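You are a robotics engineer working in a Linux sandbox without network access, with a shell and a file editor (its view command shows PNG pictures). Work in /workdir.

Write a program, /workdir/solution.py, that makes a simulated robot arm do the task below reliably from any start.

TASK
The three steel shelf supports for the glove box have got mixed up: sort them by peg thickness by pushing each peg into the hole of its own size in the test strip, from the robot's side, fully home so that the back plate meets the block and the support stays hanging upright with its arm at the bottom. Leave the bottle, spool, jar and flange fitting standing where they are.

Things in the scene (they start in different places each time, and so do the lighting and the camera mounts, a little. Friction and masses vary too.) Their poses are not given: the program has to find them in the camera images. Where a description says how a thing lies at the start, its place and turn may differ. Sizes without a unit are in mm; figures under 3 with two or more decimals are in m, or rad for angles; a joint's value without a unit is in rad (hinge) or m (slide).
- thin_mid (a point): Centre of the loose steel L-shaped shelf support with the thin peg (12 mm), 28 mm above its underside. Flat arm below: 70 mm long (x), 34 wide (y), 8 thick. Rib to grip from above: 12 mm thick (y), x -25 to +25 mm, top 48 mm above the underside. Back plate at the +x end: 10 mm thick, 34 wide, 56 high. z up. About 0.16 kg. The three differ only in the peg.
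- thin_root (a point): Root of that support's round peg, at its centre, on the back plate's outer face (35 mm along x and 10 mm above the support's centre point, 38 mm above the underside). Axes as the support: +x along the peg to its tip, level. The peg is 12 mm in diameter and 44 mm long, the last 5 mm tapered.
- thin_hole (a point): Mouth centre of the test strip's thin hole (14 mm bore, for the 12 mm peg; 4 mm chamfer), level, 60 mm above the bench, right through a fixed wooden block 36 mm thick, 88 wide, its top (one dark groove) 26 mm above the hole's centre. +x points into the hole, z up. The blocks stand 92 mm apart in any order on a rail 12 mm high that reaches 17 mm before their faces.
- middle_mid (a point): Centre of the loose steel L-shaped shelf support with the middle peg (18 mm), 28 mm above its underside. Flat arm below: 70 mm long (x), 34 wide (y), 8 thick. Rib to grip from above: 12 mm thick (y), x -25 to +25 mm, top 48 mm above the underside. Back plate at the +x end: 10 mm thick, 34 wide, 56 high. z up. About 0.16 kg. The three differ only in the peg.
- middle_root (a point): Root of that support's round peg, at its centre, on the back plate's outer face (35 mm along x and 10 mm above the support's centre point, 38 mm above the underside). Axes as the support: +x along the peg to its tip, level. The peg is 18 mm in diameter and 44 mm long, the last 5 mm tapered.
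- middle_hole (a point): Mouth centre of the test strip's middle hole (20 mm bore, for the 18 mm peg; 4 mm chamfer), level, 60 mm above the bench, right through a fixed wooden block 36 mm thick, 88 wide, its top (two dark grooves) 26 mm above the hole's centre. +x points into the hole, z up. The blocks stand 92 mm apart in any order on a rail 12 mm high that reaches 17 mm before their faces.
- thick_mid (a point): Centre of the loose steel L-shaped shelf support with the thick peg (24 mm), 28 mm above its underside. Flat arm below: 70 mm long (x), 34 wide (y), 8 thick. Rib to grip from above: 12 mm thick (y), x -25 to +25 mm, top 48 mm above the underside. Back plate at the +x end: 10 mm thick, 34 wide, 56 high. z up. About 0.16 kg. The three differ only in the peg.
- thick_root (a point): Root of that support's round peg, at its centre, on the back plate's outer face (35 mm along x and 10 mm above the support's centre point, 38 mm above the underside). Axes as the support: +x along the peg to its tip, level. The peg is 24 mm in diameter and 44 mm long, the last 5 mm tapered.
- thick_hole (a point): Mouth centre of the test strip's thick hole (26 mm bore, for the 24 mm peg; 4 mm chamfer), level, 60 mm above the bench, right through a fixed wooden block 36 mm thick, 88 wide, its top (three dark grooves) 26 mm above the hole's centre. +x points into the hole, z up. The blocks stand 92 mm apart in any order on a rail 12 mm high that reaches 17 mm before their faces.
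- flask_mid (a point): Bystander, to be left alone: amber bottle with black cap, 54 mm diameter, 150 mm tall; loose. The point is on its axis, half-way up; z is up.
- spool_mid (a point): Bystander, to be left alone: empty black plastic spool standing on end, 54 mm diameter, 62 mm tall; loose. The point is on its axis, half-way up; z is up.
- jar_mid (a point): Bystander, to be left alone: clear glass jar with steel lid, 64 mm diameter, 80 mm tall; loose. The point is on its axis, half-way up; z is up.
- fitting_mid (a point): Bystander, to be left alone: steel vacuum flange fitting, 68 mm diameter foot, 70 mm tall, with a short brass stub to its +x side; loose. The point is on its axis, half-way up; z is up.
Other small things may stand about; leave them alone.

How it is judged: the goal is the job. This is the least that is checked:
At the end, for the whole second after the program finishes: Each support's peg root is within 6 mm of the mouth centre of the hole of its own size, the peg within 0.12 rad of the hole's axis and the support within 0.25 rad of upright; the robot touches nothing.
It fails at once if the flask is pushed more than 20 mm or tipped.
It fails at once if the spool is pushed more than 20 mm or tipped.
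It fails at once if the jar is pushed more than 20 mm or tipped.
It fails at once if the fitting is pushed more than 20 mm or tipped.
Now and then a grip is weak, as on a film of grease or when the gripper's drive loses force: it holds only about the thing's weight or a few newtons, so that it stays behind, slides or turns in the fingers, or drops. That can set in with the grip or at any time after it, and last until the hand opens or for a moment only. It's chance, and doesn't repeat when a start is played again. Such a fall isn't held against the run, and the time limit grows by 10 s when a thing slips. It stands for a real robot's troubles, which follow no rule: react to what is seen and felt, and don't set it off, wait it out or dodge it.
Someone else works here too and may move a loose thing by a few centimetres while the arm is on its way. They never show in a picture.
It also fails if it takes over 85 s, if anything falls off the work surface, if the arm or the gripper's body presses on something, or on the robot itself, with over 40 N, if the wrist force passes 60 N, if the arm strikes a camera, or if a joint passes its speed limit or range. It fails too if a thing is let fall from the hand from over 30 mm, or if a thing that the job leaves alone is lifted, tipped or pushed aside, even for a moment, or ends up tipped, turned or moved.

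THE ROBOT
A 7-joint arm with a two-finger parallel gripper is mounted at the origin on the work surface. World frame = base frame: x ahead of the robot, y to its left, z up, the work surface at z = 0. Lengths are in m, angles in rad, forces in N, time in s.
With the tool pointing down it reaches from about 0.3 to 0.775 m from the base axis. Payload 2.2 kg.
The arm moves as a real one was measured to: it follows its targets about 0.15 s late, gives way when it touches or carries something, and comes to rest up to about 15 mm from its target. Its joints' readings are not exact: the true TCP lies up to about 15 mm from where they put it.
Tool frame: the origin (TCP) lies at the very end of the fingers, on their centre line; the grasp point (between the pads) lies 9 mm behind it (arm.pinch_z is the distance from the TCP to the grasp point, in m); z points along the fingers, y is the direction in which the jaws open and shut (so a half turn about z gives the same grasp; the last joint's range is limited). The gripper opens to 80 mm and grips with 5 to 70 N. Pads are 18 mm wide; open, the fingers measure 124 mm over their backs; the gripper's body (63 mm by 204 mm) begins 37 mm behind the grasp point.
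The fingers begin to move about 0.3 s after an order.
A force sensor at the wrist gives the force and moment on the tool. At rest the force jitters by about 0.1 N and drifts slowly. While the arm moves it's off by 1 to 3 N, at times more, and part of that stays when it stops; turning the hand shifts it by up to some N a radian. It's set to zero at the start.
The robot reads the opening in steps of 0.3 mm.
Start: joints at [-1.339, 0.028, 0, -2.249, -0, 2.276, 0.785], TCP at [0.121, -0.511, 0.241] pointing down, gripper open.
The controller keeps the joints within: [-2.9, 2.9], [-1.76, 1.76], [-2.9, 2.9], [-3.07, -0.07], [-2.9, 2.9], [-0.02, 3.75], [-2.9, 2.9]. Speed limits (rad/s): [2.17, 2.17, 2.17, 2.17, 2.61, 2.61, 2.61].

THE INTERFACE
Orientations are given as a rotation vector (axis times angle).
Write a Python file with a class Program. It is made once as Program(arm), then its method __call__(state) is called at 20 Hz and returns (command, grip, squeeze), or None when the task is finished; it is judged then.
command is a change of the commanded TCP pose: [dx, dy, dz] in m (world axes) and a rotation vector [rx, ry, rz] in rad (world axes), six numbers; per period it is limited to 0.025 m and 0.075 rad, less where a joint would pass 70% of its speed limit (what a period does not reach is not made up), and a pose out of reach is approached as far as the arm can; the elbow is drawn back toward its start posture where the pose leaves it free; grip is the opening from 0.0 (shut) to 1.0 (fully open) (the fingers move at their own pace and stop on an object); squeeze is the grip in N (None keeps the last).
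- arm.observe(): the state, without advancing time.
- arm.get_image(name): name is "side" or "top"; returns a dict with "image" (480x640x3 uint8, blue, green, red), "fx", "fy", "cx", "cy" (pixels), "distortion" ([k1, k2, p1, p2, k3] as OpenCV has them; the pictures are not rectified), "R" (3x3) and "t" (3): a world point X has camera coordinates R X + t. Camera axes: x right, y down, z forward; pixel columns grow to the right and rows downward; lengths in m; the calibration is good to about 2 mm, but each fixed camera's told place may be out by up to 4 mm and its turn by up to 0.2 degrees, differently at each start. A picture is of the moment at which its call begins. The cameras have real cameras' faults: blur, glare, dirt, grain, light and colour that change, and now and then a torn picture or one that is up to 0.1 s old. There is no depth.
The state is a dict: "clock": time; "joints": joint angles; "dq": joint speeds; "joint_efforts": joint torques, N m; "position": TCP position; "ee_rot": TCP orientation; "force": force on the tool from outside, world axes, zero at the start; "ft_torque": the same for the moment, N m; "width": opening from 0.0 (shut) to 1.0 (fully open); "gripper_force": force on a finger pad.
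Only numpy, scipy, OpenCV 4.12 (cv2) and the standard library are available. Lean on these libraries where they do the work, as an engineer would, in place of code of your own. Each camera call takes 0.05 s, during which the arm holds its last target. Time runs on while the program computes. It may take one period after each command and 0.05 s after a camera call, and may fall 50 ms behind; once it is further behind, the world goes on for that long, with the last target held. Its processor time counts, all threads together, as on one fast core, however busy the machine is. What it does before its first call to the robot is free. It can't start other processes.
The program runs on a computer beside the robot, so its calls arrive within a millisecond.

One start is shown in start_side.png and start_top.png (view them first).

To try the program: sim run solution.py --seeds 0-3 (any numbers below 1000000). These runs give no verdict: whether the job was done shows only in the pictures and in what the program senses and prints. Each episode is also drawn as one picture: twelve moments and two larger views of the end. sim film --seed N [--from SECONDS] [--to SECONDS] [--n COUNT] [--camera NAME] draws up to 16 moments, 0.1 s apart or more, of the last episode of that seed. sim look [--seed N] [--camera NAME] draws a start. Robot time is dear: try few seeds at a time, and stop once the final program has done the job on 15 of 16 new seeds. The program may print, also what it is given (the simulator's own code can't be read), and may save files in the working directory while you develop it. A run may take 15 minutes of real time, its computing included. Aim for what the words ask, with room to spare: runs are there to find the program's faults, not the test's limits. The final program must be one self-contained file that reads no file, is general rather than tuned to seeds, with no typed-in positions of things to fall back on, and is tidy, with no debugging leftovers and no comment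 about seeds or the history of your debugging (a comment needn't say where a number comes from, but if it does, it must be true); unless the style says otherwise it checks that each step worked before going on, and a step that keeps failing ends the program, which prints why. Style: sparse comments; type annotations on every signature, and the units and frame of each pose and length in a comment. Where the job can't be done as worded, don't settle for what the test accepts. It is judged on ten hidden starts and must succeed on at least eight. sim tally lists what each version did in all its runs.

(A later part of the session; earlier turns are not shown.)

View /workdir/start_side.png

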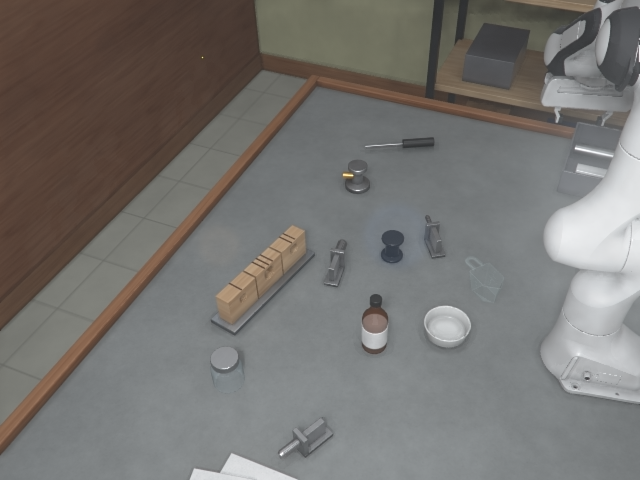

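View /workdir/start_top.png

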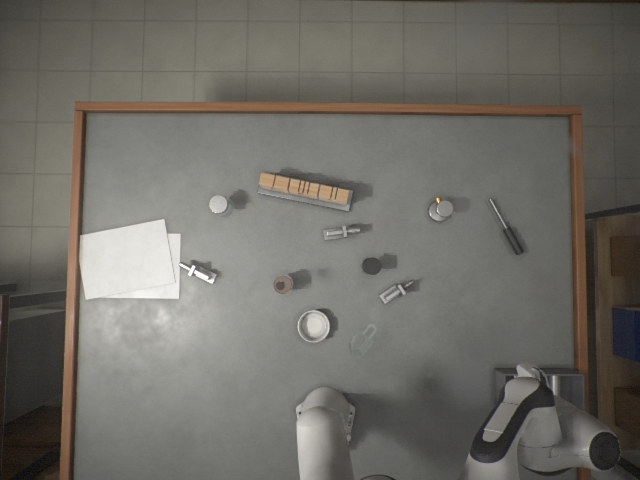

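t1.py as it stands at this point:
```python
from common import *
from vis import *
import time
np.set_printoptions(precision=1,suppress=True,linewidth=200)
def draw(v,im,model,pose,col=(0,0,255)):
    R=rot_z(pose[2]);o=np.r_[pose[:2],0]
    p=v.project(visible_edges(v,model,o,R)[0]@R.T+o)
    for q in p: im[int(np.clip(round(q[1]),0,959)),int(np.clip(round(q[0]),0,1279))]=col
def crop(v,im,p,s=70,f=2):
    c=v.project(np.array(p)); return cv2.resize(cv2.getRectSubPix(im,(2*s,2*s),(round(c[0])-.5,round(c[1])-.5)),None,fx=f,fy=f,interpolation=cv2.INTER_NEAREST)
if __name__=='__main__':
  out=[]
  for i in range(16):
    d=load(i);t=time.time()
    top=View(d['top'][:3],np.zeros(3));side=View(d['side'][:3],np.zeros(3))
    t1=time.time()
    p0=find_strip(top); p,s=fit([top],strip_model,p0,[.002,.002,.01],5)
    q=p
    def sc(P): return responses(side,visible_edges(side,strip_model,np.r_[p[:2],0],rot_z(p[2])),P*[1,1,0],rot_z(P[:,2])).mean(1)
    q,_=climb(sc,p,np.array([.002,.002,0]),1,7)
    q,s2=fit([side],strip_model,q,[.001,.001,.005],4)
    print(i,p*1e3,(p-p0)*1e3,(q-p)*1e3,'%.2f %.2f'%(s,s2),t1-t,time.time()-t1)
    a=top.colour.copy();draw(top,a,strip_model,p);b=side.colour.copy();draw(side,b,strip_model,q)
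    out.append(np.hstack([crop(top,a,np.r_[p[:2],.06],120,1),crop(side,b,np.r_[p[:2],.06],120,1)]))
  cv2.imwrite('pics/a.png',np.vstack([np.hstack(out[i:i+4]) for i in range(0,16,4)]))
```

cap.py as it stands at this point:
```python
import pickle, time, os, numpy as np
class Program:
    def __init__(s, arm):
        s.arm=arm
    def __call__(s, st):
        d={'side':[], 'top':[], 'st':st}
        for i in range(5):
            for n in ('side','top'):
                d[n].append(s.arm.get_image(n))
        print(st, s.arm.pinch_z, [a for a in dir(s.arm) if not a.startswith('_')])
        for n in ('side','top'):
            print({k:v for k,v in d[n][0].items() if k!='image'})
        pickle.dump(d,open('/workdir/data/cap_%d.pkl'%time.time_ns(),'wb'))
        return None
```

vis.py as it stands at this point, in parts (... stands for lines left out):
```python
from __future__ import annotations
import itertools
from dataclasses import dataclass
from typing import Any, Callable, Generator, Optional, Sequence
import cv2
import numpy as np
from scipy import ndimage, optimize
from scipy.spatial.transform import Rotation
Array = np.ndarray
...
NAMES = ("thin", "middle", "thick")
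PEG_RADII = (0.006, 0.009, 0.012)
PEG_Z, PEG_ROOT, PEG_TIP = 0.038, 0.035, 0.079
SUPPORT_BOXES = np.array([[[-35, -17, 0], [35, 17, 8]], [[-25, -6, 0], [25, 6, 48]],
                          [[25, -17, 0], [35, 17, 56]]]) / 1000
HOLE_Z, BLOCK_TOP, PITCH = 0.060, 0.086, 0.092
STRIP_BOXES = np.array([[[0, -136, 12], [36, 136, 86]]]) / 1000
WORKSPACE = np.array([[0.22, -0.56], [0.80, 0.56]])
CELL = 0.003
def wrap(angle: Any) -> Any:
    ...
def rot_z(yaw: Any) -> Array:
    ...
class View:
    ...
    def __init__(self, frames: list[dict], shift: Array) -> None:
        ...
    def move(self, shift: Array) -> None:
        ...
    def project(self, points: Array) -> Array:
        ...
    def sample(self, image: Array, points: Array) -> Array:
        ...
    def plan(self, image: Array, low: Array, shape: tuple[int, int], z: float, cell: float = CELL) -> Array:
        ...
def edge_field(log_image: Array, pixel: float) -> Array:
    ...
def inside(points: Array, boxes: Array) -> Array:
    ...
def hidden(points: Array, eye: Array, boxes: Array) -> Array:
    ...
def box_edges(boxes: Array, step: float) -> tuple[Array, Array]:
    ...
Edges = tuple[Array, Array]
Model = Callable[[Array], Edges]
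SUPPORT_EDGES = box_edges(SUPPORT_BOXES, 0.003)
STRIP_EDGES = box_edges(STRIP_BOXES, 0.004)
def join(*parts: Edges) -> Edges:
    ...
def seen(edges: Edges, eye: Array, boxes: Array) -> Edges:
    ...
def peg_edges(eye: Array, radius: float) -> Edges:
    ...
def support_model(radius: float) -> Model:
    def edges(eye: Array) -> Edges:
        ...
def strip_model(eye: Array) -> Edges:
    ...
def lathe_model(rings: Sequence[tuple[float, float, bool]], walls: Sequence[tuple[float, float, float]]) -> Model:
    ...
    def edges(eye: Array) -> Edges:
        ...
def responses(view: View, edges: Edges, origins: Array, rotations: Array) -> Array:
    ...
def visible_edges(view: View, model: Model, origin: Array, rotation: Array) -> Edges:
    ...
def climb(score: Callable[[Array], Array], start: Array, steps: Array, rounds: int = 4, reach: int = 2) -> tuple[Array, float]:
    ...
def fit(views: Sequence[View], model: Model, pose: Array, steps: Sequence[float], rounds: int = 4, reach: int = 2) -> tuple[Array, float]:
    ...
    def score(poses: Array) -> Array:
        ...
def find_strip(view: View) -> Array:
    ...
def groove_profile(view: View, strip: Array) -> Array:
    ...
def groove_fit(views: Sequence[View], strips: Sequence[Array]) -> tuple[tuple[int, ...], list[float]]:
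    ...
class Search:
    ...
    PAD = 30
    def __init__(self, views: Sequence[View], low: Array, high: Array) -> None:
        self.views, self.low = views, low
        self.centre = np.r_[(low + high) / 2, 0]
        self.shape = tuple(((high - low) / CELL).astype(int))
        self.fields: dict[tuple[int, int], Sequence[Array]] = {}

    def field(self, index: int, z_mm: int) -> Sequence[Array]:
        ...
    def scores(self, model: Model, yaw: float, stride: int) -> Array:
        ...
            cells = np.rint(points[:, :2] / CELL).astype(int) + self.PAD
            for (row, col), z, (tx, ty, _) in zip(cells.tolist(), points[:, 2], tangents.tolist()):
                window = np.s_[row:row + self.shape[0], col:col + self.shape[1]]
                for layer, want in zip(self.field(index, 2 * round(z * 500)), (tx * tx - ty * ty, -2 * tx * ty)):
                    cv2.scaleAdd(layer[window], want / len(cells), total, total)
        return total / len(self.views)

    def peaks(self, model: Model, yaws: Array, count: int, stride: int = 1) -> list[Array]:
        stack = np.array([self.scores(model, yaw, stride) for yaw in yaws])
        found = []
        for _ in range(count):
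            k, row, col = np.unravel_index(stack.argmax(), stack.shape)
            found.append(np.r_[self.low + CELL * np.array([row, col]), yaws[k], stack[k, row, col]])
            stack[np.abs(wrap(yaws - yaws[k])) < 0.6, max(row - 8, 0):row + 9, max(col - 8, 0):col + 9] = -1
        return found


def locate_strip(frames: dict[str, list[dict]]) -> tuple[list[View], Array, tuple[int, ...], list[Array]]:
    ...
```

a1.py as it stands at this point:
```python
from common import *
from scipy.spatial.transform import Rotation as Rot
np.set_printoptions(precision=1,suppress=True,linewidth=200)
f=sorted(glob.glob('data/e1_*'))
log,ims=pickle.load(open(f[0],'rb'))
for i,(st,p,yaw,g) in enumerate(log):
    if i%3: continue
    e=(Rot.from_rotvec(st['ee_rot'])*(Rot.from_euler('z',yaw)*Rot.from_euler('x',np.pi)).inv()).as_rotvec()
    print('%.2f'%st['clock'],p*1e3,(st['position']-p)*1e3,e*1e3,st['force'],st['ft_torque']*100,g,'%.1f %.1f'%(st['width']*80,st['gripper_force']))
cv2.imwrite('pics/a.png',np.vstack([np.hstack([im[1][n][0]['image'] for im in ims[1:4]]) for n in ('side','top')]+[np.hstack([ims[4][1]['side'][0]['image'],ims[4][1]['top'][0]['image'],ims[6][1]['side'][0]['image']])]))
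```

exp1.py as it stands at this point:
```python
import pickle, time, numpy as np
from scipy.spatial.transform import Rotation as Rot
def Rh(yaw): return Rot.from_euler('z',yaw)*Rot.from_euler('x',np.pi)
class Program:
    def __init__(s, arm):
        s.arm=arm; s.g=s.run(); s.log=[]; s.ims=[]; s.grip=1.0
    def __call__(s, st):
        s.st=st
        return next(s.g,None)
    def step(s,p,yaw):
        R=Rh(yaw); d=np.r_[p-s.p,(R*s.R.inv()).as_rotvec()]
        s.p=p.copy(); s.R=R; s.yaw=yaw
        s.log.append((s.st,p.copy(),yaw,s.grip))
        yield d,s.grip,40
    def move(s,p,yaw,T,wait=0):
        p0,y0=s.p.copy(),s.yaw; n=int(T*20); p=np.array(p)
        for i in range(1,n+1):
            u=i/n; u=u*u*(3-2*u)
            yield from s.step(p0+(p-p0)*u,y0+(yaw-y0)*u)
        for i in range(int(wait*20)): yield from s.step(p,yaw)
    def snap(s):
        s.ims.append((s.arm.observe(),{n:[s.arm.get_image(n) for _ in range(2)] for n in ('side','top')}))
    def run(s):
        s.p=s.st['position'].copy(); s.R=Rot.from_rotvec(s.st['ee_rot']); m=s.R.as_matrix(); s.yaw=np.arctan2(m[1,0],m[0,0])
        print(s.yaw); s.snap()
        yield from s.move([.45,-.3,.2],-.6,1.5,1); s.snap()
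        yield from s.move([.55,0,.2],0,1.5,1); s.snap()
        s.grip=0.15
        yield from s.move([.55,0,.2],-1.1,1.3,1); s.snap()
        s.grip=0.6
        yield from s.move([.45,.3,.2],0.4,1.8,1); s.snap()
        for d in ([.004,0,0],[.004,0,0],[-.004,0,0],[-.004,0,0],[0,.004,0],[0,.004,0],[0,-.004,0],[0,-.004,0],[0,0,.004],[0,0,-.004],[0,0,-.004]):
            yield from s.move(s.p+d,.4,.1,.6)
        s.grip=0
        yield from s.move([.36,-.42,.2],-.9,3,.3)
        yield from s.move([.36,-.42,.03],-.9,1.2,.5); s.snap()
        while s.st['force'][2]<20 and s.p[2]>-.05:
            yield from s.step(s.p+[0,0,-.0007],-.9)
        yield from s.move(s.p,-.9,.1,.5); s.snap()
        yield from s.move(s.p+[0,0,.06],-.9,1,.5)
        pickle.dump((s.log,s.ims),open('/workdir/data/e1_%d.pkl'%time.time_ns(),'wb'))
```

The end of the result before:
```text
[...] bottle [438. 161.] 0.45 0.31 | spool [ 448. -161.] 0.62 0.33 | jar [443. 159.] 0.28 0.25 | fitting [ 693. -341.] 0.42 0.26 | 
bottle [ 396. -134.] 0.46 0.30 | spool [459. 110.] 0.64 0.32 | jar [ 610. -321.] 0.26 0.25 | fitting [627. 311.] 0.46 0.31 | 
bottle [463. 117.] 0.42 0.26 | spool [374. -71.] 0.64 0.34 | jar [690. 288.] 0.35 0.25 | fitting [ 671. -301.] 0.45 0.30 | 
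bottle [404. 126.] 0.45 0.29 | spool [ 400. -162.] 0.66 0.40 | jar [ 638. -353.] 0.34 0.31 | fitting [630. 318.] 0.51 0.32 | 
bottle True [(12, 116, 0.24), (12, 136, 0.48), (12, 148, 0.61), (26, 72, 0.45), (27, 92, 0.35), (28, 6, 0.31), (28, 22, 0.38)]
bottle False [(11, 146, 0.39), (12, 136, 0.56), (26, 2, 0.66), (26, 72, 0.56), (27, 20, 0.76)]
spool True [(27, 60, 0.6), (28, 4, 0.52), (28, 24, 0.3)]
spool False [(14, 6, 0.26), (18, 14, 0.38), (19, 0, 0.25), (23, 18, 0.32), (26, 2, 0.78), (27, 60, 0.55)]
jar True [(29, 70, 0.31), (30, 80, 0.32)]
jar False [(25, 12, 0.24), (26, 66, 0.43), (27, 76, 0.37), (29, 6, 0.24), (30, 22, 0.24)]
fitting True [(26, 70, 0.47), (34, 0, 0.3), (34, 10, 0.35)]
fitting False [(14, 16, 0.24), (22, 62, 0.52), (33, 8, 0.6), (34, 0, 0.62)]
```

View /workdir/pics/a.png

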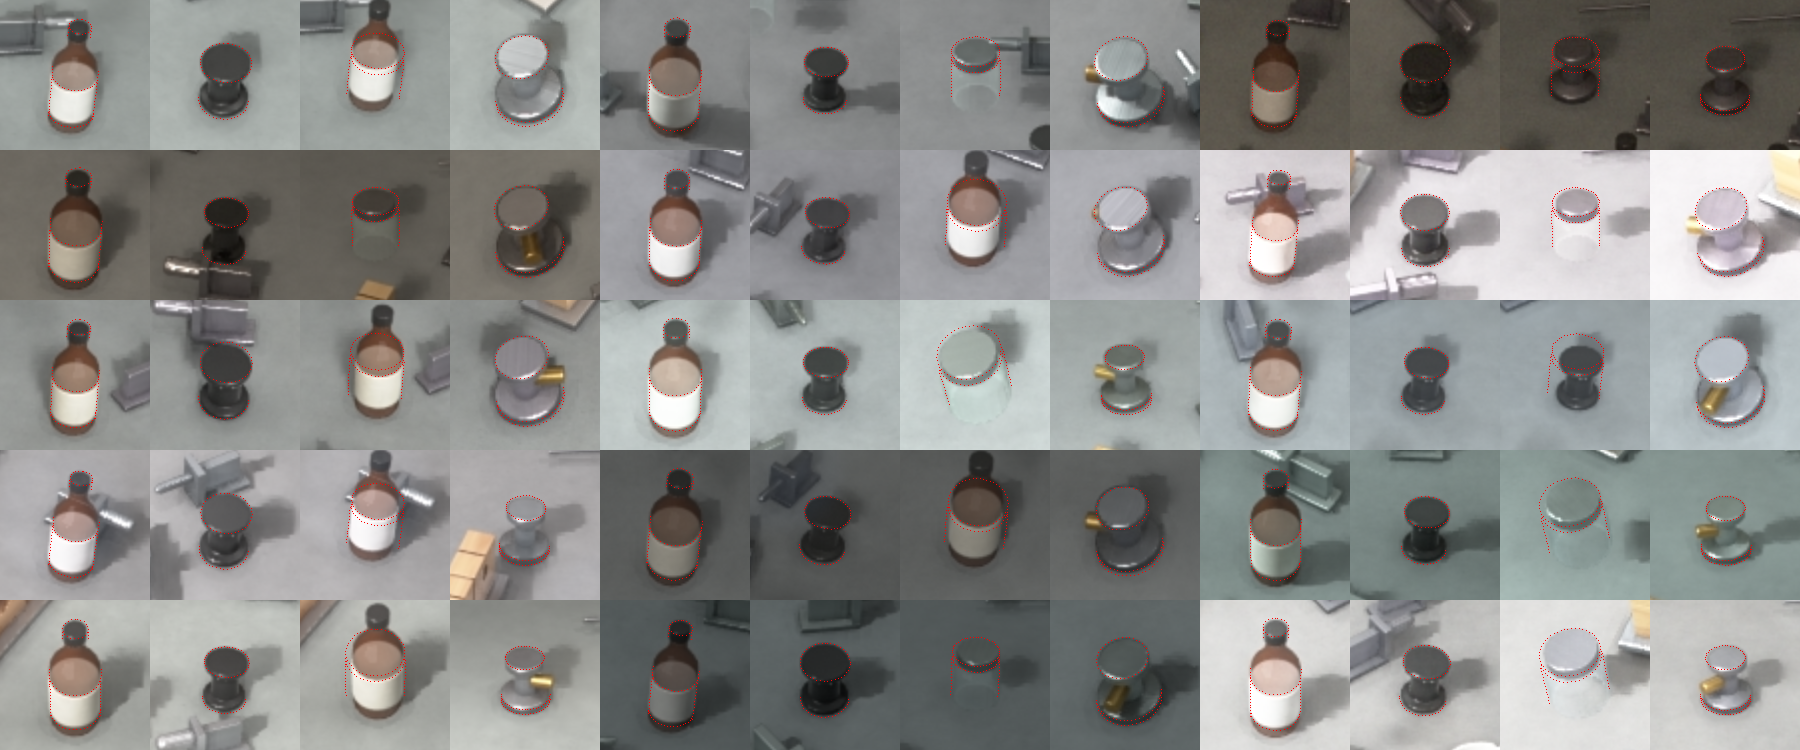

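```bash
cd /workdir; python3 - <<'E'
s=open('/workdir/vis.py').read()
s=s.replace("count: int, stride: int = 1) -> list[Array]:\n        stack = np.array([self.scores(model, yaw, stride) for yaw in yaws])","count: int, free: Array, stride: int = 1) -> list[Array]:\n        stack = np.array([self.scores(model, yaw, stride) for yaw in yaws]) * free")
s=s.replace("        self.fields: dict","        self.places = low + CELL * np.moveaxis(np.indices(self.shape), 0, -1)\n        self.fields: dict")
s+='''

BYSTANDERS = {
    "spool": (0.027, 0.062, lathe_model([(0.027, 0.061, True), (0.0265, 0.002, False)], [])),
    "bottle": (0.027, 0.150, lathe_model([(0.012, 0.149, True), (0.012, 0.136, False), (0.0265, 0.073, False), (0.027, 0.020, False), (0.026, 0.002, False)], [(0.027, 0.005, 0.09)])),
    "fitting": (0.040, 0.070, lathe_model([(0.026, 0.070, True), (0.034, 0.0, False), (0.033, 0.008, False)], [])),
    "jar": (0.032, 0.080, lathe_model([(0.029, 0.080, True), (0.029, 0.069, False)], [])),
}


def box_distance(points: Array, pose: Array, box: Array) -> Array:
    """Distance in plan from points to a rectangle given in the frame of pose."""
    local = (points - pose[:2]) @ rot_z(pose[2])[:2, :2]
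    return np.linalg.norm(np.maximum(np.abs(local - box[:, :2].mean(0)) - (box[1, :2] - box[0, :2]) / 2, 0), axis=-1)


def peg_scores(views: Sequence[View], pose: Array) -> Array:
    """Evidence for each of the three peg sizes."""
    scores = np.zeros(3)
    for view in views:
        for size, radius in enumerate(PEG_RADII):
            own, _ = fit([view], support_model(radius), pose, [0.0007, 0.0007, 0.012], 3)
            origin, rotation = np.r_[own[:2], 0], rot_z(own[2])
            edges = peg_edges((view.eye - origin) @ rotation, radius)
            if len(edges[0]):
                scores[size] += responses(view, edges, origin[None], rotation[None]).sum() / 24
    return scores
'''
open('/workdir/vis.py','w').write(s)
E
cat > t5.py <<'E'
from t1 import *
np.set_printoptions(precision=2)
out=[];ALL=[]
for i in range(len(F)):
    d=load(i)
    views,strip,order,sh=locate_strip({n:d[n][:3] for n in ('top','side')})
    S=Search(views,*WORKSPACE); free=box_distance(S.places,strip,STRIP_BOXES[0])>.03; B={}
    for k,(r,h,m) in BYSTANDERS.items():
        rr=sorted([fit(views,m,p[:3],[.002,.002,0],3) for p in S.peaks(m,np.zeros(1),3,free)],key=lambda a:-a[1])
        B[k]=rr[0][0]; free&=np.linalg.norm(S.places-B[k][:2],axis=-1)>r+.012
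        print(k,(rr[0][0][:2]*1e3).round(),'%.2f %.2f'%(rr[0][1],rr[1][1]),end=' | ')
    m=support_model(.009)
    r=sorted([fit(views,m,p[:3],[.002,.002,.04],3) for p in S.peaks(m,np.arange(48)*np.pi/24,14,free,2)],key=lambda a:-a[1]); ch=[]
    for a in r:
        if all(np.hypot(*(a[0]-b[0])[:2])>.06 for b in ch): ch.append(a)
    sc=np.array([peg_scores(views,a[0]) for a in ch[:3]])
    pm=sorted([(sum(sc[p[j],j] for j in range(3)),p) for p in itertools.permutations(range(3))])[::-1]
    sup=[ch[j][0] for j in pm[0][1]]
    print('\n',i,['%.2f'%a[1] for a in ch[:4]],'margin %.2f'%(pm[0][0]-pm[1][0]),*sc[list(pm[0][1])])
    hand=np.array([[-.0315,-.102],[.0315,.102]])
    print('    hand clr bottle',[round((box_distance(B['bottle'][:2],p,hand)-.027)*1e3) for p in sup],'jar',[round((box_distance(B['jar'][:2],p,hand)-.032)*1e3) for p in sup],'rel bottle/strip',((B['bottle']-strip)@rot_z(strip[2]))[:2]*1e3,((B['spool']-strip)@rot_z(strip[2]))[:2]*1e3)
    ALL.append((strip,order,B,sup))
    out.append(np.hstack([cv2.resize(crop(v,v.colour,np.r_[p[:2]+.04*np.array([np.cos(p[2]),np.sin(p[2])]),.035],35 if v is views[0] else 52,1),(150,150)) for v in views for p in sup]))
pickle.dump(ALL,open('data/all.pkl','wb'))
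cv2.imwrite('pics/a.png',np.vstack([np.hstack(out[i:i+2]) for i in range(0,16,2)]))
E
python3 t5.py
```

View /workdir/pics/a.png

```text
spool [420. 107.] 0.64 0.33 | bottle [ 436. -155.] 0.57 0.18 | fitting [646. 337.] 0.51 0.31 | jar [ 616. -346.] 0.43 0.28 | 
 0 ['0.39', '0.37', '0.34', '0.21'] margin 0.07 [0.69 0.23 0.08] [1.13 0.84 0.37] [0.97 0.97 0.72]
    hand clr bottle [10, 15, 474] jar [222, -18, 661] rel bottle/strip [-181.03 -285.35] [-247.27  -30.93]
spool [ 468. -169.] 0.63 0.40 | bottle [378. 134.] 0.50 0.19 | fitting [639. 368.] 0.56 0.22 | jar [ 607. -272.] 0.42 0.25 | 
 1 ['0.43', '0.41', '0.37', '0.23'] margin 0.44 [0.92 0.6  0.3 ] [1.06 1.18 0.71] [1.11 1.01 1.01]
    hand clr bottle [150, 400, 40] jar [510, 30, 289] rel bottle/strip [-222.66   86.72] [-189.03 -227.25]
spool [435. 119.] 0.65 0.36 | bottle [ 470. -132.] 0.55 0.21 | fitting [ 623. -363.] 0.49 0.26 | jar [630. 350.] 0.43 0.23 | 
 2 ['0.37', '0.35', '0.31', '0.28'] margin 0.24 [0.96 0.38 0.28] [0.62 0.73 0.33] [1.17 0.96 0.8 ]
    hand clr bottle [66, 326, 11] jar [555, -13, 249] rel bottle/strip [-134.19 -164.25] [-209.79   77.17]
spool [ 459. -166.] 0.59 0.41 | bottle [391. 128.] 0.52 0.08 | fitting [638. 371.] 0.53 0.26 | jar [ 686. -320.] 0.45 0.23 | 
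 3 ['0.41', '0.39', '0.38', '0.30'] margin 0.06 [1.39 1.21 1.18] [0.77 0.8  0.15] [0.38 0.45 0.27]
    hand clr bottle [89, 229, 440] jar [219, 603, -19] rel bottle/strip [-189.08  160.78] [-131.46 -134.93]
spool [ 415. -171.] 0.61 0.39 | bottle [424. 158.] 0.56 0.20 | fitting [696. 392.] 0.52 0.26 | jar [ 693. -328.] 0.35 0.26 | 
 4 ['0.37', '0.35', '0.34', '0.15'] margin 0.10 [0.75 0.45 0.04] [0.94 0.73 0.4 ] [1.33 1.17 1.07]
    hand clr bottle [120, 282, 21] jar [523, 104, 301] rel bottle/strip [-272.89  207.57] [-228.27 -118.53]
spool [467.  68.] 0.68 0.38 | bottle [ 377. -163.] 0.51 0.14 | fitting [661. 336.] 0.46 0.25 | jar [ 608. -323.] 0.53 0.20 | 
 5 ['0.38', '0.32', '0.28', '0.19'] margin 0.48 [ 0.91  0.36 -0.01] [1.15 1.08 0.56] [0.5  0.86 1.06]
    hand clr bottle [81, -10, 253] jar [137, 100, 379] rel bottle/strip [-193.76 -308.23] [-125.49  -70.57]
spool [394. 142.] 0.59 0.31 | bottle [469. -88.] 0.52 0.14 | fitting [662. 341.] 0.52 0.21 | jar [ 701. -275.] 0.36 0.24 | 
 6 ['0.37', '0.35', '0.34', '0.14'] margin 0.35 [0.77 0.22 0.04] [0.88 0.99 0.5 ] [1.22 0.95 0.84]
    hand clr bottle [40, 230, 17] jar [174, 428, 287] rel bottle/strip [-191.85 -197.27] [-278.76   28.23]
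spool [ 450. -162.] 0.69 0.34 | bottle [385. 153.] 0.54 0.23 | fitting [ 694. -300.] 0.50 0.26 | jar [616. 382.] 0.46 0.20 | 
 7 ['0.41', '0.41', '0.34', '0.22'] margin 0.11 [0.38 0.19 0.  ] [0.89 0.81 0.42] [1.12 1.08 1.15]
    hand clr bottle [392, 4, 60] jar [553, 56, 345] rel bottle/strip [-249.97  100.51] [-151.98 -206.06]
spool [ 405. -173.] 0.65 0.37 | bottle [393. 122.] 0.52 0.20 | fitting [637. 393.] 0.55 0.26 | jar [ 627. -340.] 0.38 0.16 | 
 8 ['0.43', '0.43', '0.38', '0.23'] margin 0.20 [0.67 0.17 0.06] [0.93 0.63 0.15] [1.09 1.13 1.21]
    hand clr bottle [62, 341, 17] jar [326, -19, 514] rel bottle/strip [-181.27  167.8 ] [-203.62 -126.71]
spool [416. 145.] 0.57 0.35 | bottle [ 435. -140.] 0.53 0.19 | fitting [ 632. -306.] 0.44 0.25 | jar [634. 338.] 0.40 0.22 | 
 9 ['0.31', '0.30', '0.29', '0.18'] margin 0.01 [1.43 1.1  0.5 ] [0.82 0.51 0.01] [0.95 0.86 0.84]
    hand clr bottle [-27, 121, 239] jar [445, 258, 49] rel bottle/strip [-192.15  -30.46] [-178.93  254.87]
spool [ 361. -114.] 0.63 0.37 | bottle [379. 159.] 0.55 0.19 | fitting [663. 357.] 0.49 0.30 | jar [ 614. -297.] 0.41 0.23 | 
 10 ['0.41', '0.39', '0.36', '0.28'] margin 0.09 [0.62 0.44 0.13] [1.02 0.92 0.62] [1.   0.91 0.69]
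    hand clr bottle [276, 160, 99] jar [76, 218, 587] rel bottle/strip [-225.75   81.54] [-205.84 -191.82]
spool [ 411. -129.] 0.67 0.35 | bottle [449. 144.] 0.54 0.23 | fitting [ 676. -293.] 0.55 0.29 | jar [658. 324.] 0.48 0.25 | 
 11 ['0.40', '0.37', '0.34', '0.24'] margin 0.09 [0.76 0.47 0.23] [1.08 0.89 0.56] [1.14 0.91 1.  ]
    hand clr bottle [302, 38, -13] jar [509, 52, 224] rel bottle/strip [-236.72   55.63] [-241.09 -219.17]
spool [ 448. -161.] 0.65 0.35 | bottle [439. 161.] 0.51 0.20 | fitting [ 693. -339.] 0.43 0.23 | jar [616. 318.] 0.36 0.24 | 
 12 ['0.39', '0.37', '0.32', '0.22'] margin 0.23 [0.64 0.3  0.07] [0.55 0.51 0.31] [1.03 0.83 0.86]
    hand clr bottle [404, 143, 118] jar [575, 90, 340] rel bottle/strip [-130.     53.61] [ -60.92 -261.42]
spool [459. 109.] 0.66 0.30 | bottle [ 397. -134.] 0.55 0.18 | fitting [627. 312.] 0.47 0.24 | jar [ 607. -322.] 0.38 0.21 | 
 13 ['0.43', '0.37', '0.37', '0.12'] margin 0.06 [1.32 1.03 0.33] [1.1  0.86 0.44] [0.58 0.27 0.08]
    hand clr bottle [230, 72, 100] jar [432, 162, 203] rel bottle/strip [-259.99 -181.33] [-221.42   66.93]
spool [374. -71.] 0.67 0.35 | bottle [462. 118.] 0.49 0.21 | fitting [ 671. -302.] 0.47 0.29 | jar [690. 286.] 0.55 0.23 | 
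 14 ['0.43', '0.33', '0.31', '0.24'] margin 0.04 [0.74 0.35 0.34] [0.45 0.43 0.27] [1.18 0.93 0.83]
    hand clr bottle [210, 121, 146] jar [460, 376, 83] rel bottle/strip [-182.67   88.19] [-297.26  -86.52]
spool [ 400. -162.] 0.68 0.38 | bottle [403. 128.] 0.51 0.19 | fitting [631. 319.] 0.53 0.23 | jar [ 637. -354.] 0.48 0.25 | 
 15 ['0.50', '0.42', '0.32', '0.31'] margin 0.02 [0.95 0.46 0.08] [1.04 0.57 0.29] [1.12 1.12 1.2 ]
    hand clr bottle [56, 432, 198] jar [367, 67, 611] rel bottle/strip [-295.42  104.29] [-246.52 -181.28]
```

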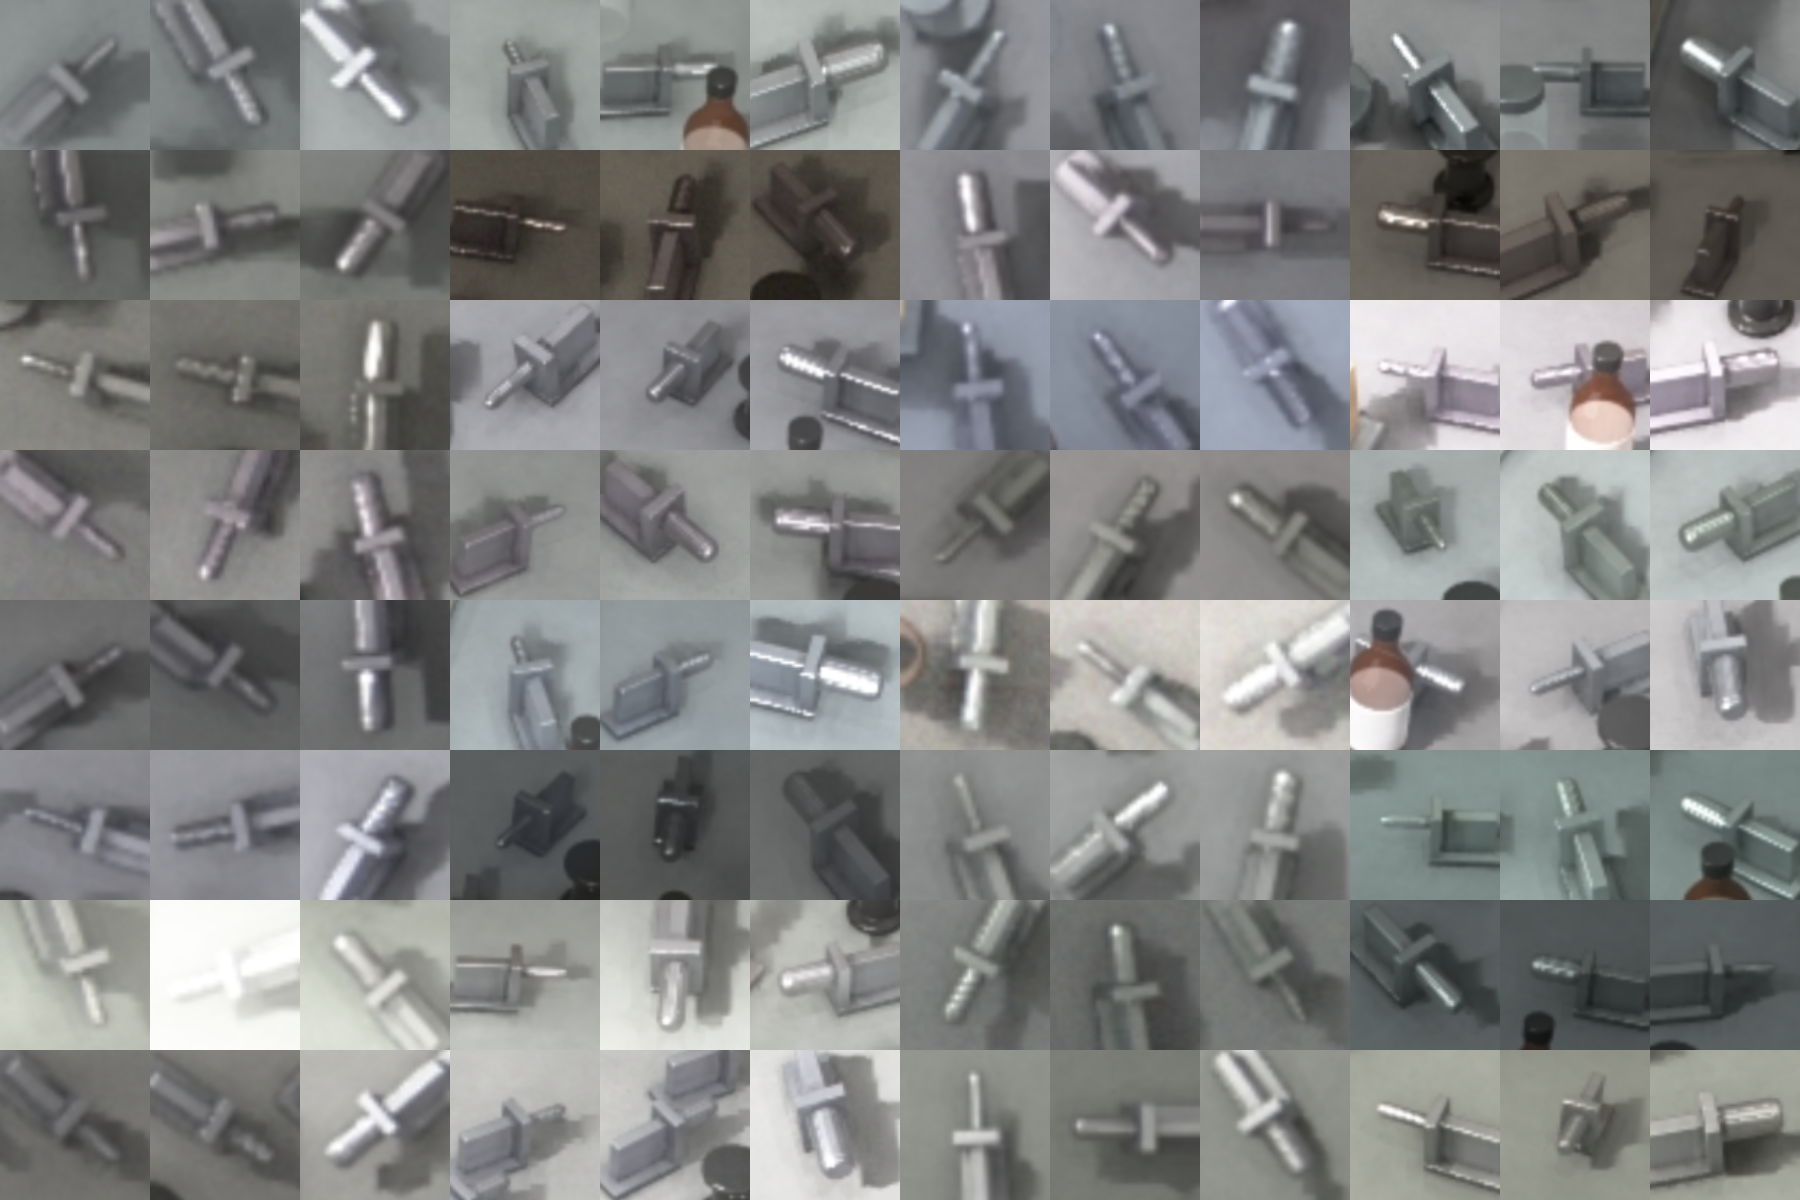

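```bash
cd /workdir; cat > a2.py <<'E'
from t1 import *
rows=[]
for f in sorted(glob.glob('data/e1_*')):
  log,ims=pickle.load(open(f,'rb'))
  views,strip,order,sh=locate_strip({n:ims[0][1][n][:1] for n in ('top','side')})
  for n,s in zip(('top','side'),sh):
    row=[]
    for st,fr in ims[:6]:
        v=View(fr[n][:1],s); im=v.colour.copy()
        R=Rotation.from_rotvec(st['ee_rot']).as_matrix(); o=st['position']
        for P in (box_edges(np.array([[[-.0315,-.102,-.112],[.0315,.102,-.046]]]),.006)[0],np.array([[0,0,-z] for z in np.arange(0,.32,.01)])):
            for q in v.project(P@R.T+o): cv2.circle(im,(int(round(q[0])),int(round(q[1]))),0,(0,0,255))
        row.append(cv2.resize(crop(v,im,o+[0,0,.09],125,1),None,fx=1.3,fy=1.3,interpolation=cv2.INTER_CUBIC))
    rows.append(np.hstack(row))
cv2.imwrite('pics/a.png',np.vstack(rows))
E
python3 a2.py
cat > t6.py <<'E'
from t1 import *
ALL=pickle.load(open('data/all.pkl','rb'));out=[]
for i in range(16):
    d=load(i)
    views,strip,order,sh=locate_strip({n:d[n][:3] for n in ('top','side')})
    row=[]
    for pose in ALL[i][3]:
      for view in views:
        own,_=fit([view],lambda e:seen(SUPPORT_EDGES,e,SUPPORT_BOXES),pose,[.0007,.0007,.012],3)
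        o,R=np.r_[own[:2],0],rot_z(own[2]); eye=(view.eye-o)@R
        ac=np.array([0,PEG_Z-eye[2],eye[1]]);ac/=np.linalg.norm(ac)
        P=np.array([[x,0,PEG_Z] for x in np.arange(.025,.09,.001)])[:,None]+np.arange(-.022,.0225,.001)[None,:,None]*ac
        a=view.sample(view.log,P@R.T+o); a=np.clip((a-np.median(a))*200+128,0,255).astype(np.uint8)
        a[:2,[10,13,16,28,31,34]]=255
        row.append(np.pad(cv2.resize(a,None,fx=3,fy=2.4),3))
    out.append(np.hstack(row))
cv2.imwrite('pics/b.png',np.vstack([np.hstack([out[i],out[i][:,:30]*0,out[i+1]]) for i in range(0,16,2)]))
E
python3 t6.py
```

View /workdir/pics/a.png

View /workdir/pics/b.png

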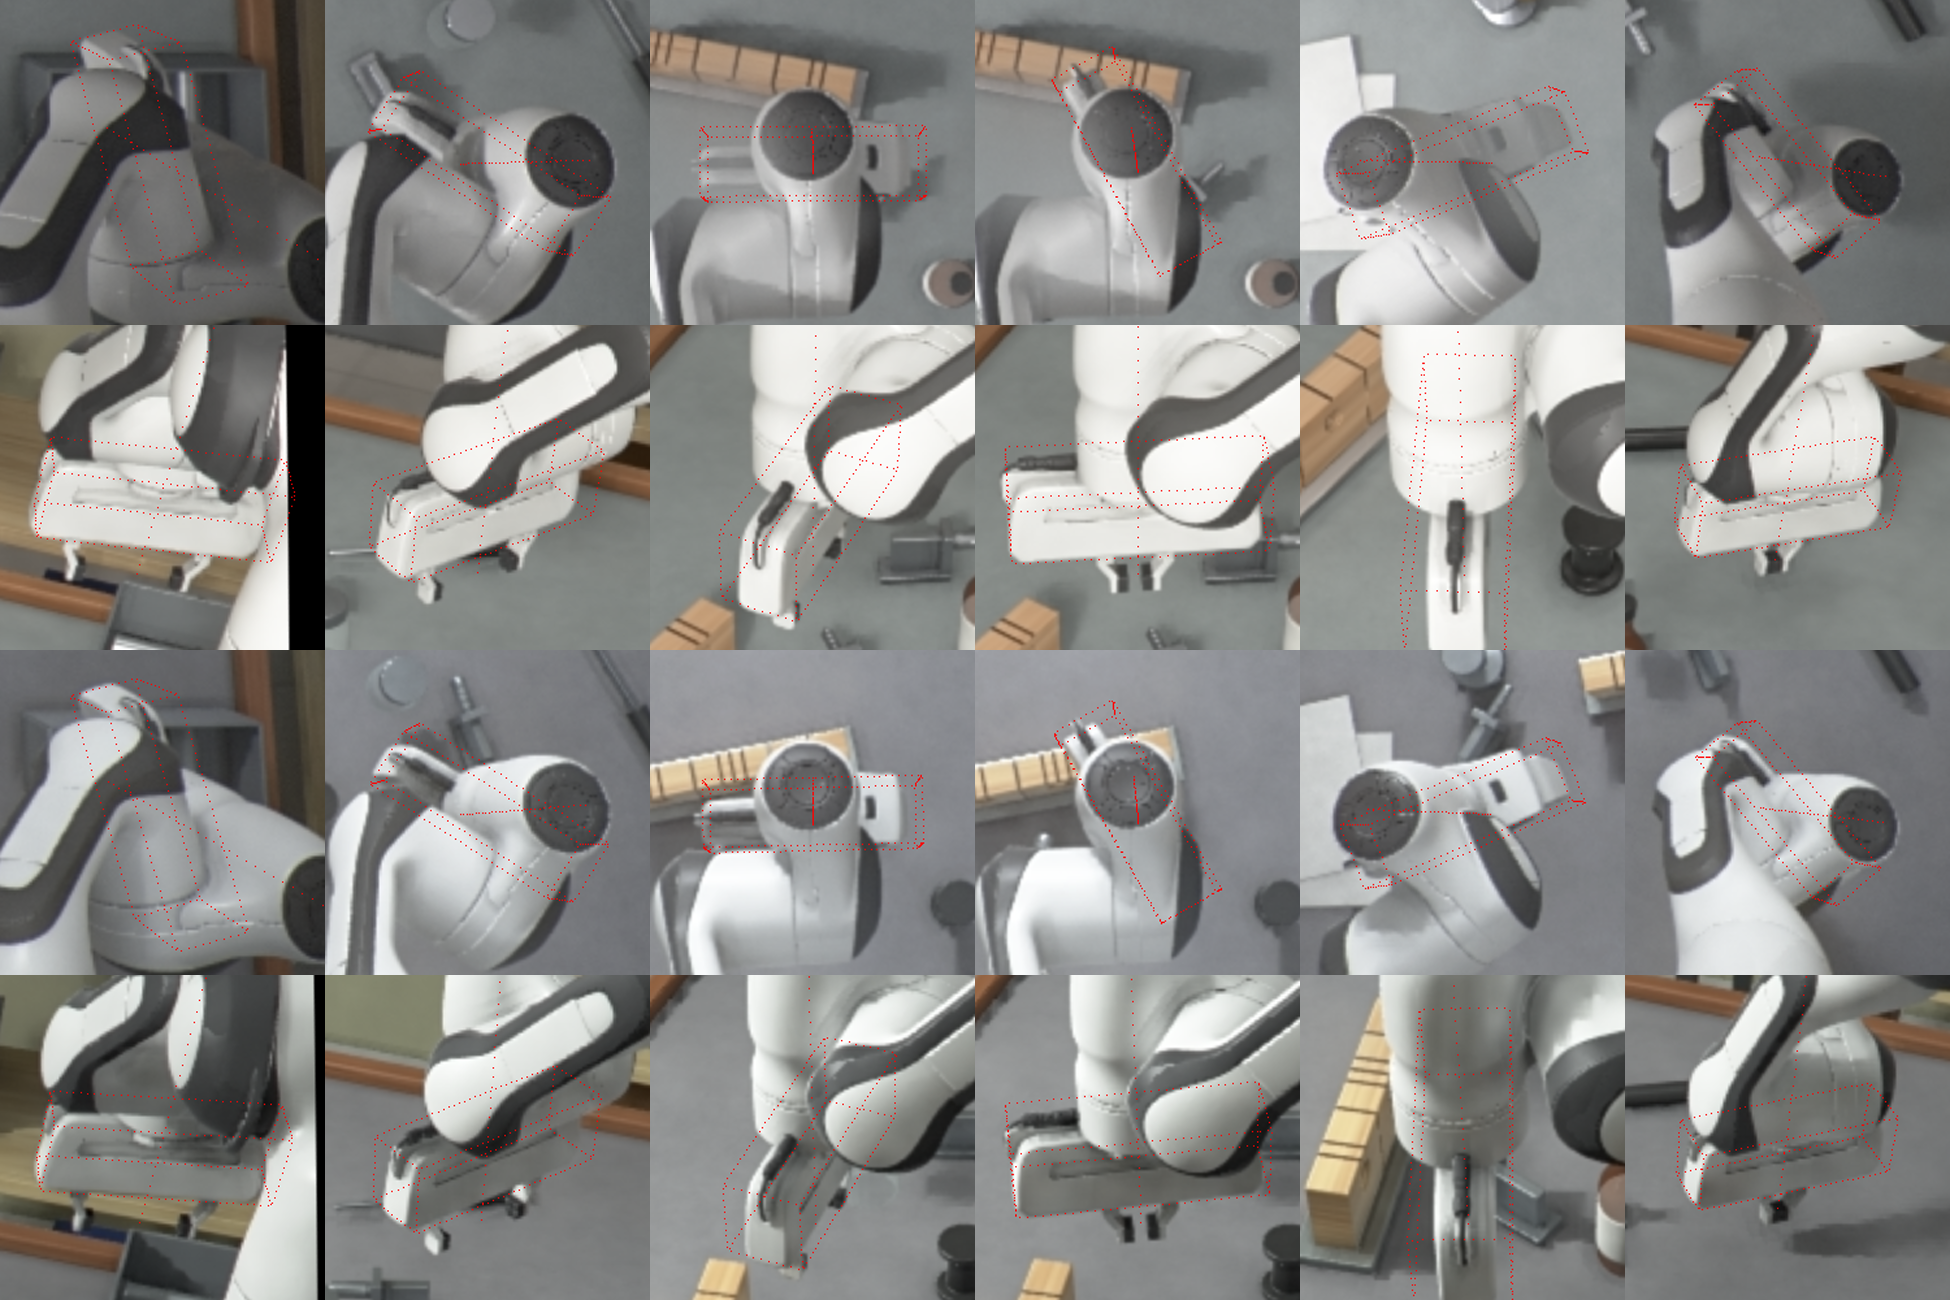

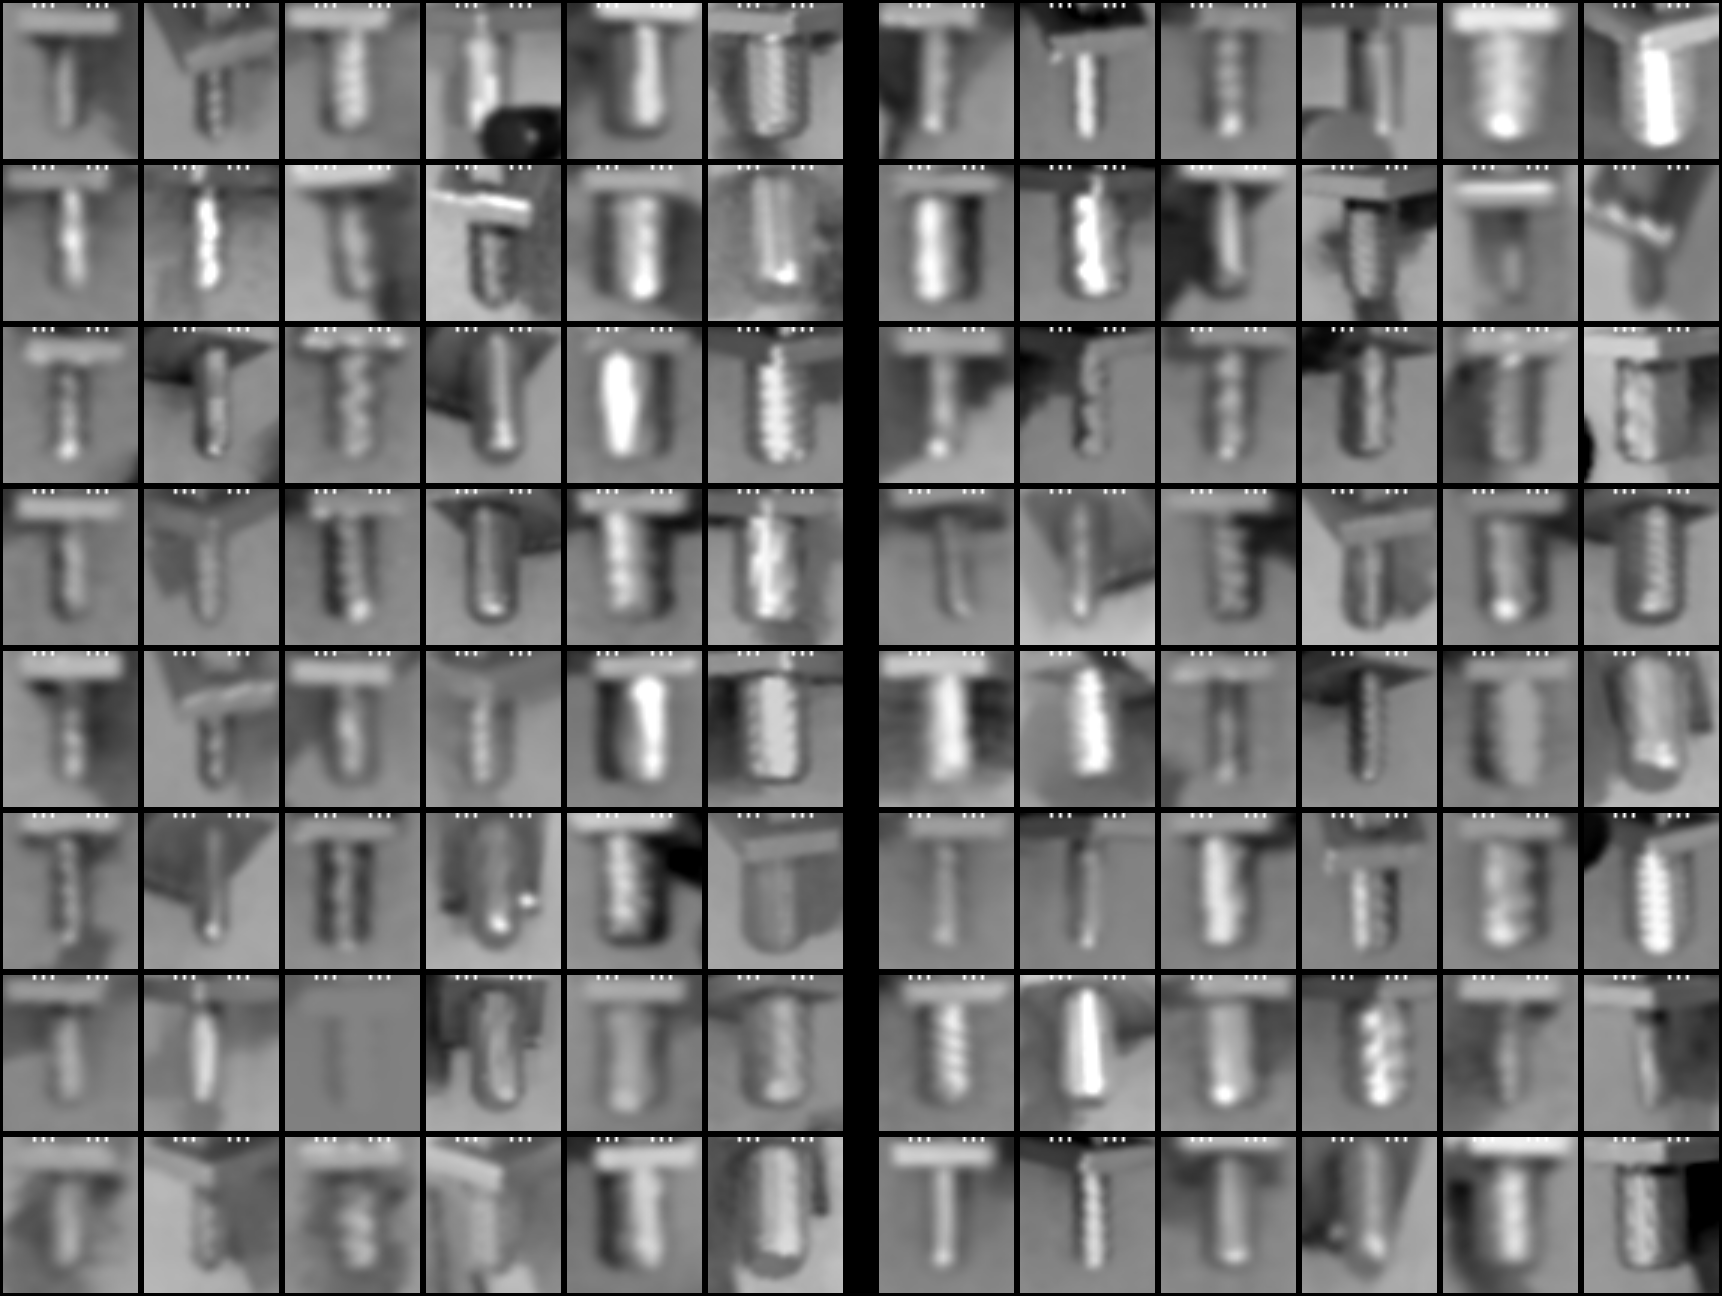

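```bash
cd /workdir; python3 - <<'E'
s=open('exp1.py').read()
a=s.index("        yield from s.move([.45,-.3,.2]"); b=s.index("        pickle.dump")
s=s[:a]+'''        s.grip=.55
        for p,ys in (([.5,-.33,.19],[-1.3,-.5,.4]),([.58,0,.19],[.9,0,-1.1,-2.]),([.5,.33,.19],[-1.3,-.5,.6,1.8]),([.38,.1,.19],[1.3])):
            for k,y in enumerate(ys):
                yield from s.move(p,y,1.6 if k==0 else 1.3,.6); s.snap()
'''+s[b:].replace('e1_','e2_')
open('exp2.py','w').write(s.replace('range(2)','range(3)'))
E
sim run exp2.py --seeds 16-19 | grep -v drawn; sim run cap.py --seeds 20-43 | grep -c ran
```

```text
seed 16: stopped at 27.90 s: the program stopped with an error, or used up its computing time (27.9 s)
  peaks (forces smoothed over 0.04 s; joint_speed as a share of its limit): {'wrist_N': 1.84, 'joint_speed': 0.51}; upsets: ['thin_support was moved 20 mm at 17.3 s']
  printed:
    Traceback (most recent call last):
      File "/workdir/exp2.py", line 9, in __call__
        return next(s.g,None)
      File "/workdir/exp2.py", line 30, in run
        pickle.dump((s.log,s.ims),open('/workdir/data/e2_%d.pkl'%time.time_ns(),'wb'))
        ~~~~~~~~~~~^^^^^^^^^^^^^^^^^^^^^^^^^^^^^^^^^^^^^^^^^^^^^^^^^^^^^^^^^^^^^^^^^^^
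    OSError: [Errno 27] File too large
    -1.3389999489403706
seed 17: stopped at 27.90 s: the program stopped with an error, or used up its computing time (27.9 s)
  peaks (forces smoothed over 0.04 s; joint_speed as a share of its limit): {'wrist_N': 1.84, 'joint_speed': 0.51}
  printed:
    Traceback (most recent call last):
      File "/workdir/exp2.py", line 9, in __call__
        return next(s.g,None)
      File "/workdir/exp2.py", line 30, in run
        pickle.dump((s.log,s.ims),open('/workdir/data/e2_%d.pkl'%time.time_ns(),'wb'))
        ~~~~~~~~~~~^^^^^^^^^^^^^^^^^^^^^^^^^^^^^^^^^^^^^^^^^^^^^^^^^^^^^^^^^^^^^^^^^^^
    OSError: [Errno 27] File too large
    -1.3390087771597812
seed 18: stopped at 27.90 s: the program stopped with an error, or used up its computing time (27.9 s)
  peaks (forces smoothed over 0.04 s; joint_speed as a share of its limit): {'wrist_N': 1.84, 'joint_speed': 0.51}; upsets: ['thin_support was moved 35 mm at 8.5 s']
  printed:
    Traceback (most recent call last):
      File "/workdir/exp2.py", line 9, in __call__
        return next(s.g,None)
      File "/workdir/exp2.py", line 30, in run
        pickle.dump((s.log,s.ims),open('/workdir/data/e2_%d.pkl'%time.time_ns(),'wb'))
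        ~~~~~~~~~~~^^^^^^^^^^^^^^^^^^^^^^^^^^^^^^^^^^^^^^^^^^^^^^^^^^^^^^^^^^^^^^^^^^^
    OSError: [Errno 27] File too large
    -1.3389991465726718
seed 19: stopped at 27.90 s: the program stopped with an error, or used up its computing time (27.9 s)
  peaks (forces smoothed over 0.04 s; joint_speed as a share of its limit): {'wrist_N': 1.84, 'joint_speed': 0.51}
  printed:
    Traceback (most recent call last):
      File "/workdir/exp2.py", line 9, in __call__
        return next(s.g,None)
      File "/workdir/exp2.py", line 30, in run
        pickle.dump((s.log,s.ims),open('/workdir/data/e2_%d.pkl'%time.time_ns(),'wb'))
        ~~~~~~~~~~~^^^^^^^^^^^^^^^^^^^^^^^^^^^^^^^^^^^^^^^^^^^^^^^^^^^^^^^^^^^^^^^^^^^
    OSError: [Errno 27] File too large
    -1.3390150330964035
4 run
24
```

```bash
cd /workdir; ls -la data/e2*; cat > rec.py <<'E'
import pickle,glob
for k,f in enumerate(sorted(glob.glob('data/e2_*'))):
    u=pickle._Unpickler(open(f,'rb'))
    try: u.load()
    except Exception as e: pass
    ims=[v for v in u.memo.values() if isinstance(v,tuple) and len(v)==2 and isinstance(v[1],dict) and 'side' in v[1]]
    print(len(ims)); pickle.dump(ims,open(f'data/h{k}.pkl','wb'))
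E
python3 rec.py; rm data/e2_*; ls -la data/h*
```

```text
-rw-r--r-- 1 agent agent 67108864 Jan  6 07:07 data/e2_1799219268387099613.pkl
-rw-r--r-- 1 agent agent 67108864 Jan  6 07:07 data/e2_1799219270374965031.pkl
-rw-r--r-- 1 agent agent 67108864 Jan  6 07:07 data/e2_1799219271187745802.pkl
-rw-r--r-- 1 agent agent 67108864 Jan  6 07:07 data/e2_1799219271876288028.pkl
12
12
12
12
-rw-r--r-- 1 agent agent 66385902 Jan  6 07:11 data/h0.pkl
-rw-r--r-- 1 agent agent 66385902 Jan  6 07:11 data/h1.pkl
-rw-r--r-- 1 agent agent 66385902 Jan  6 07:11 data/h2.pkl
-rw-r--r-- 1 agent agent 66385902 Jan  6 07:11 data/h3.pkl
```

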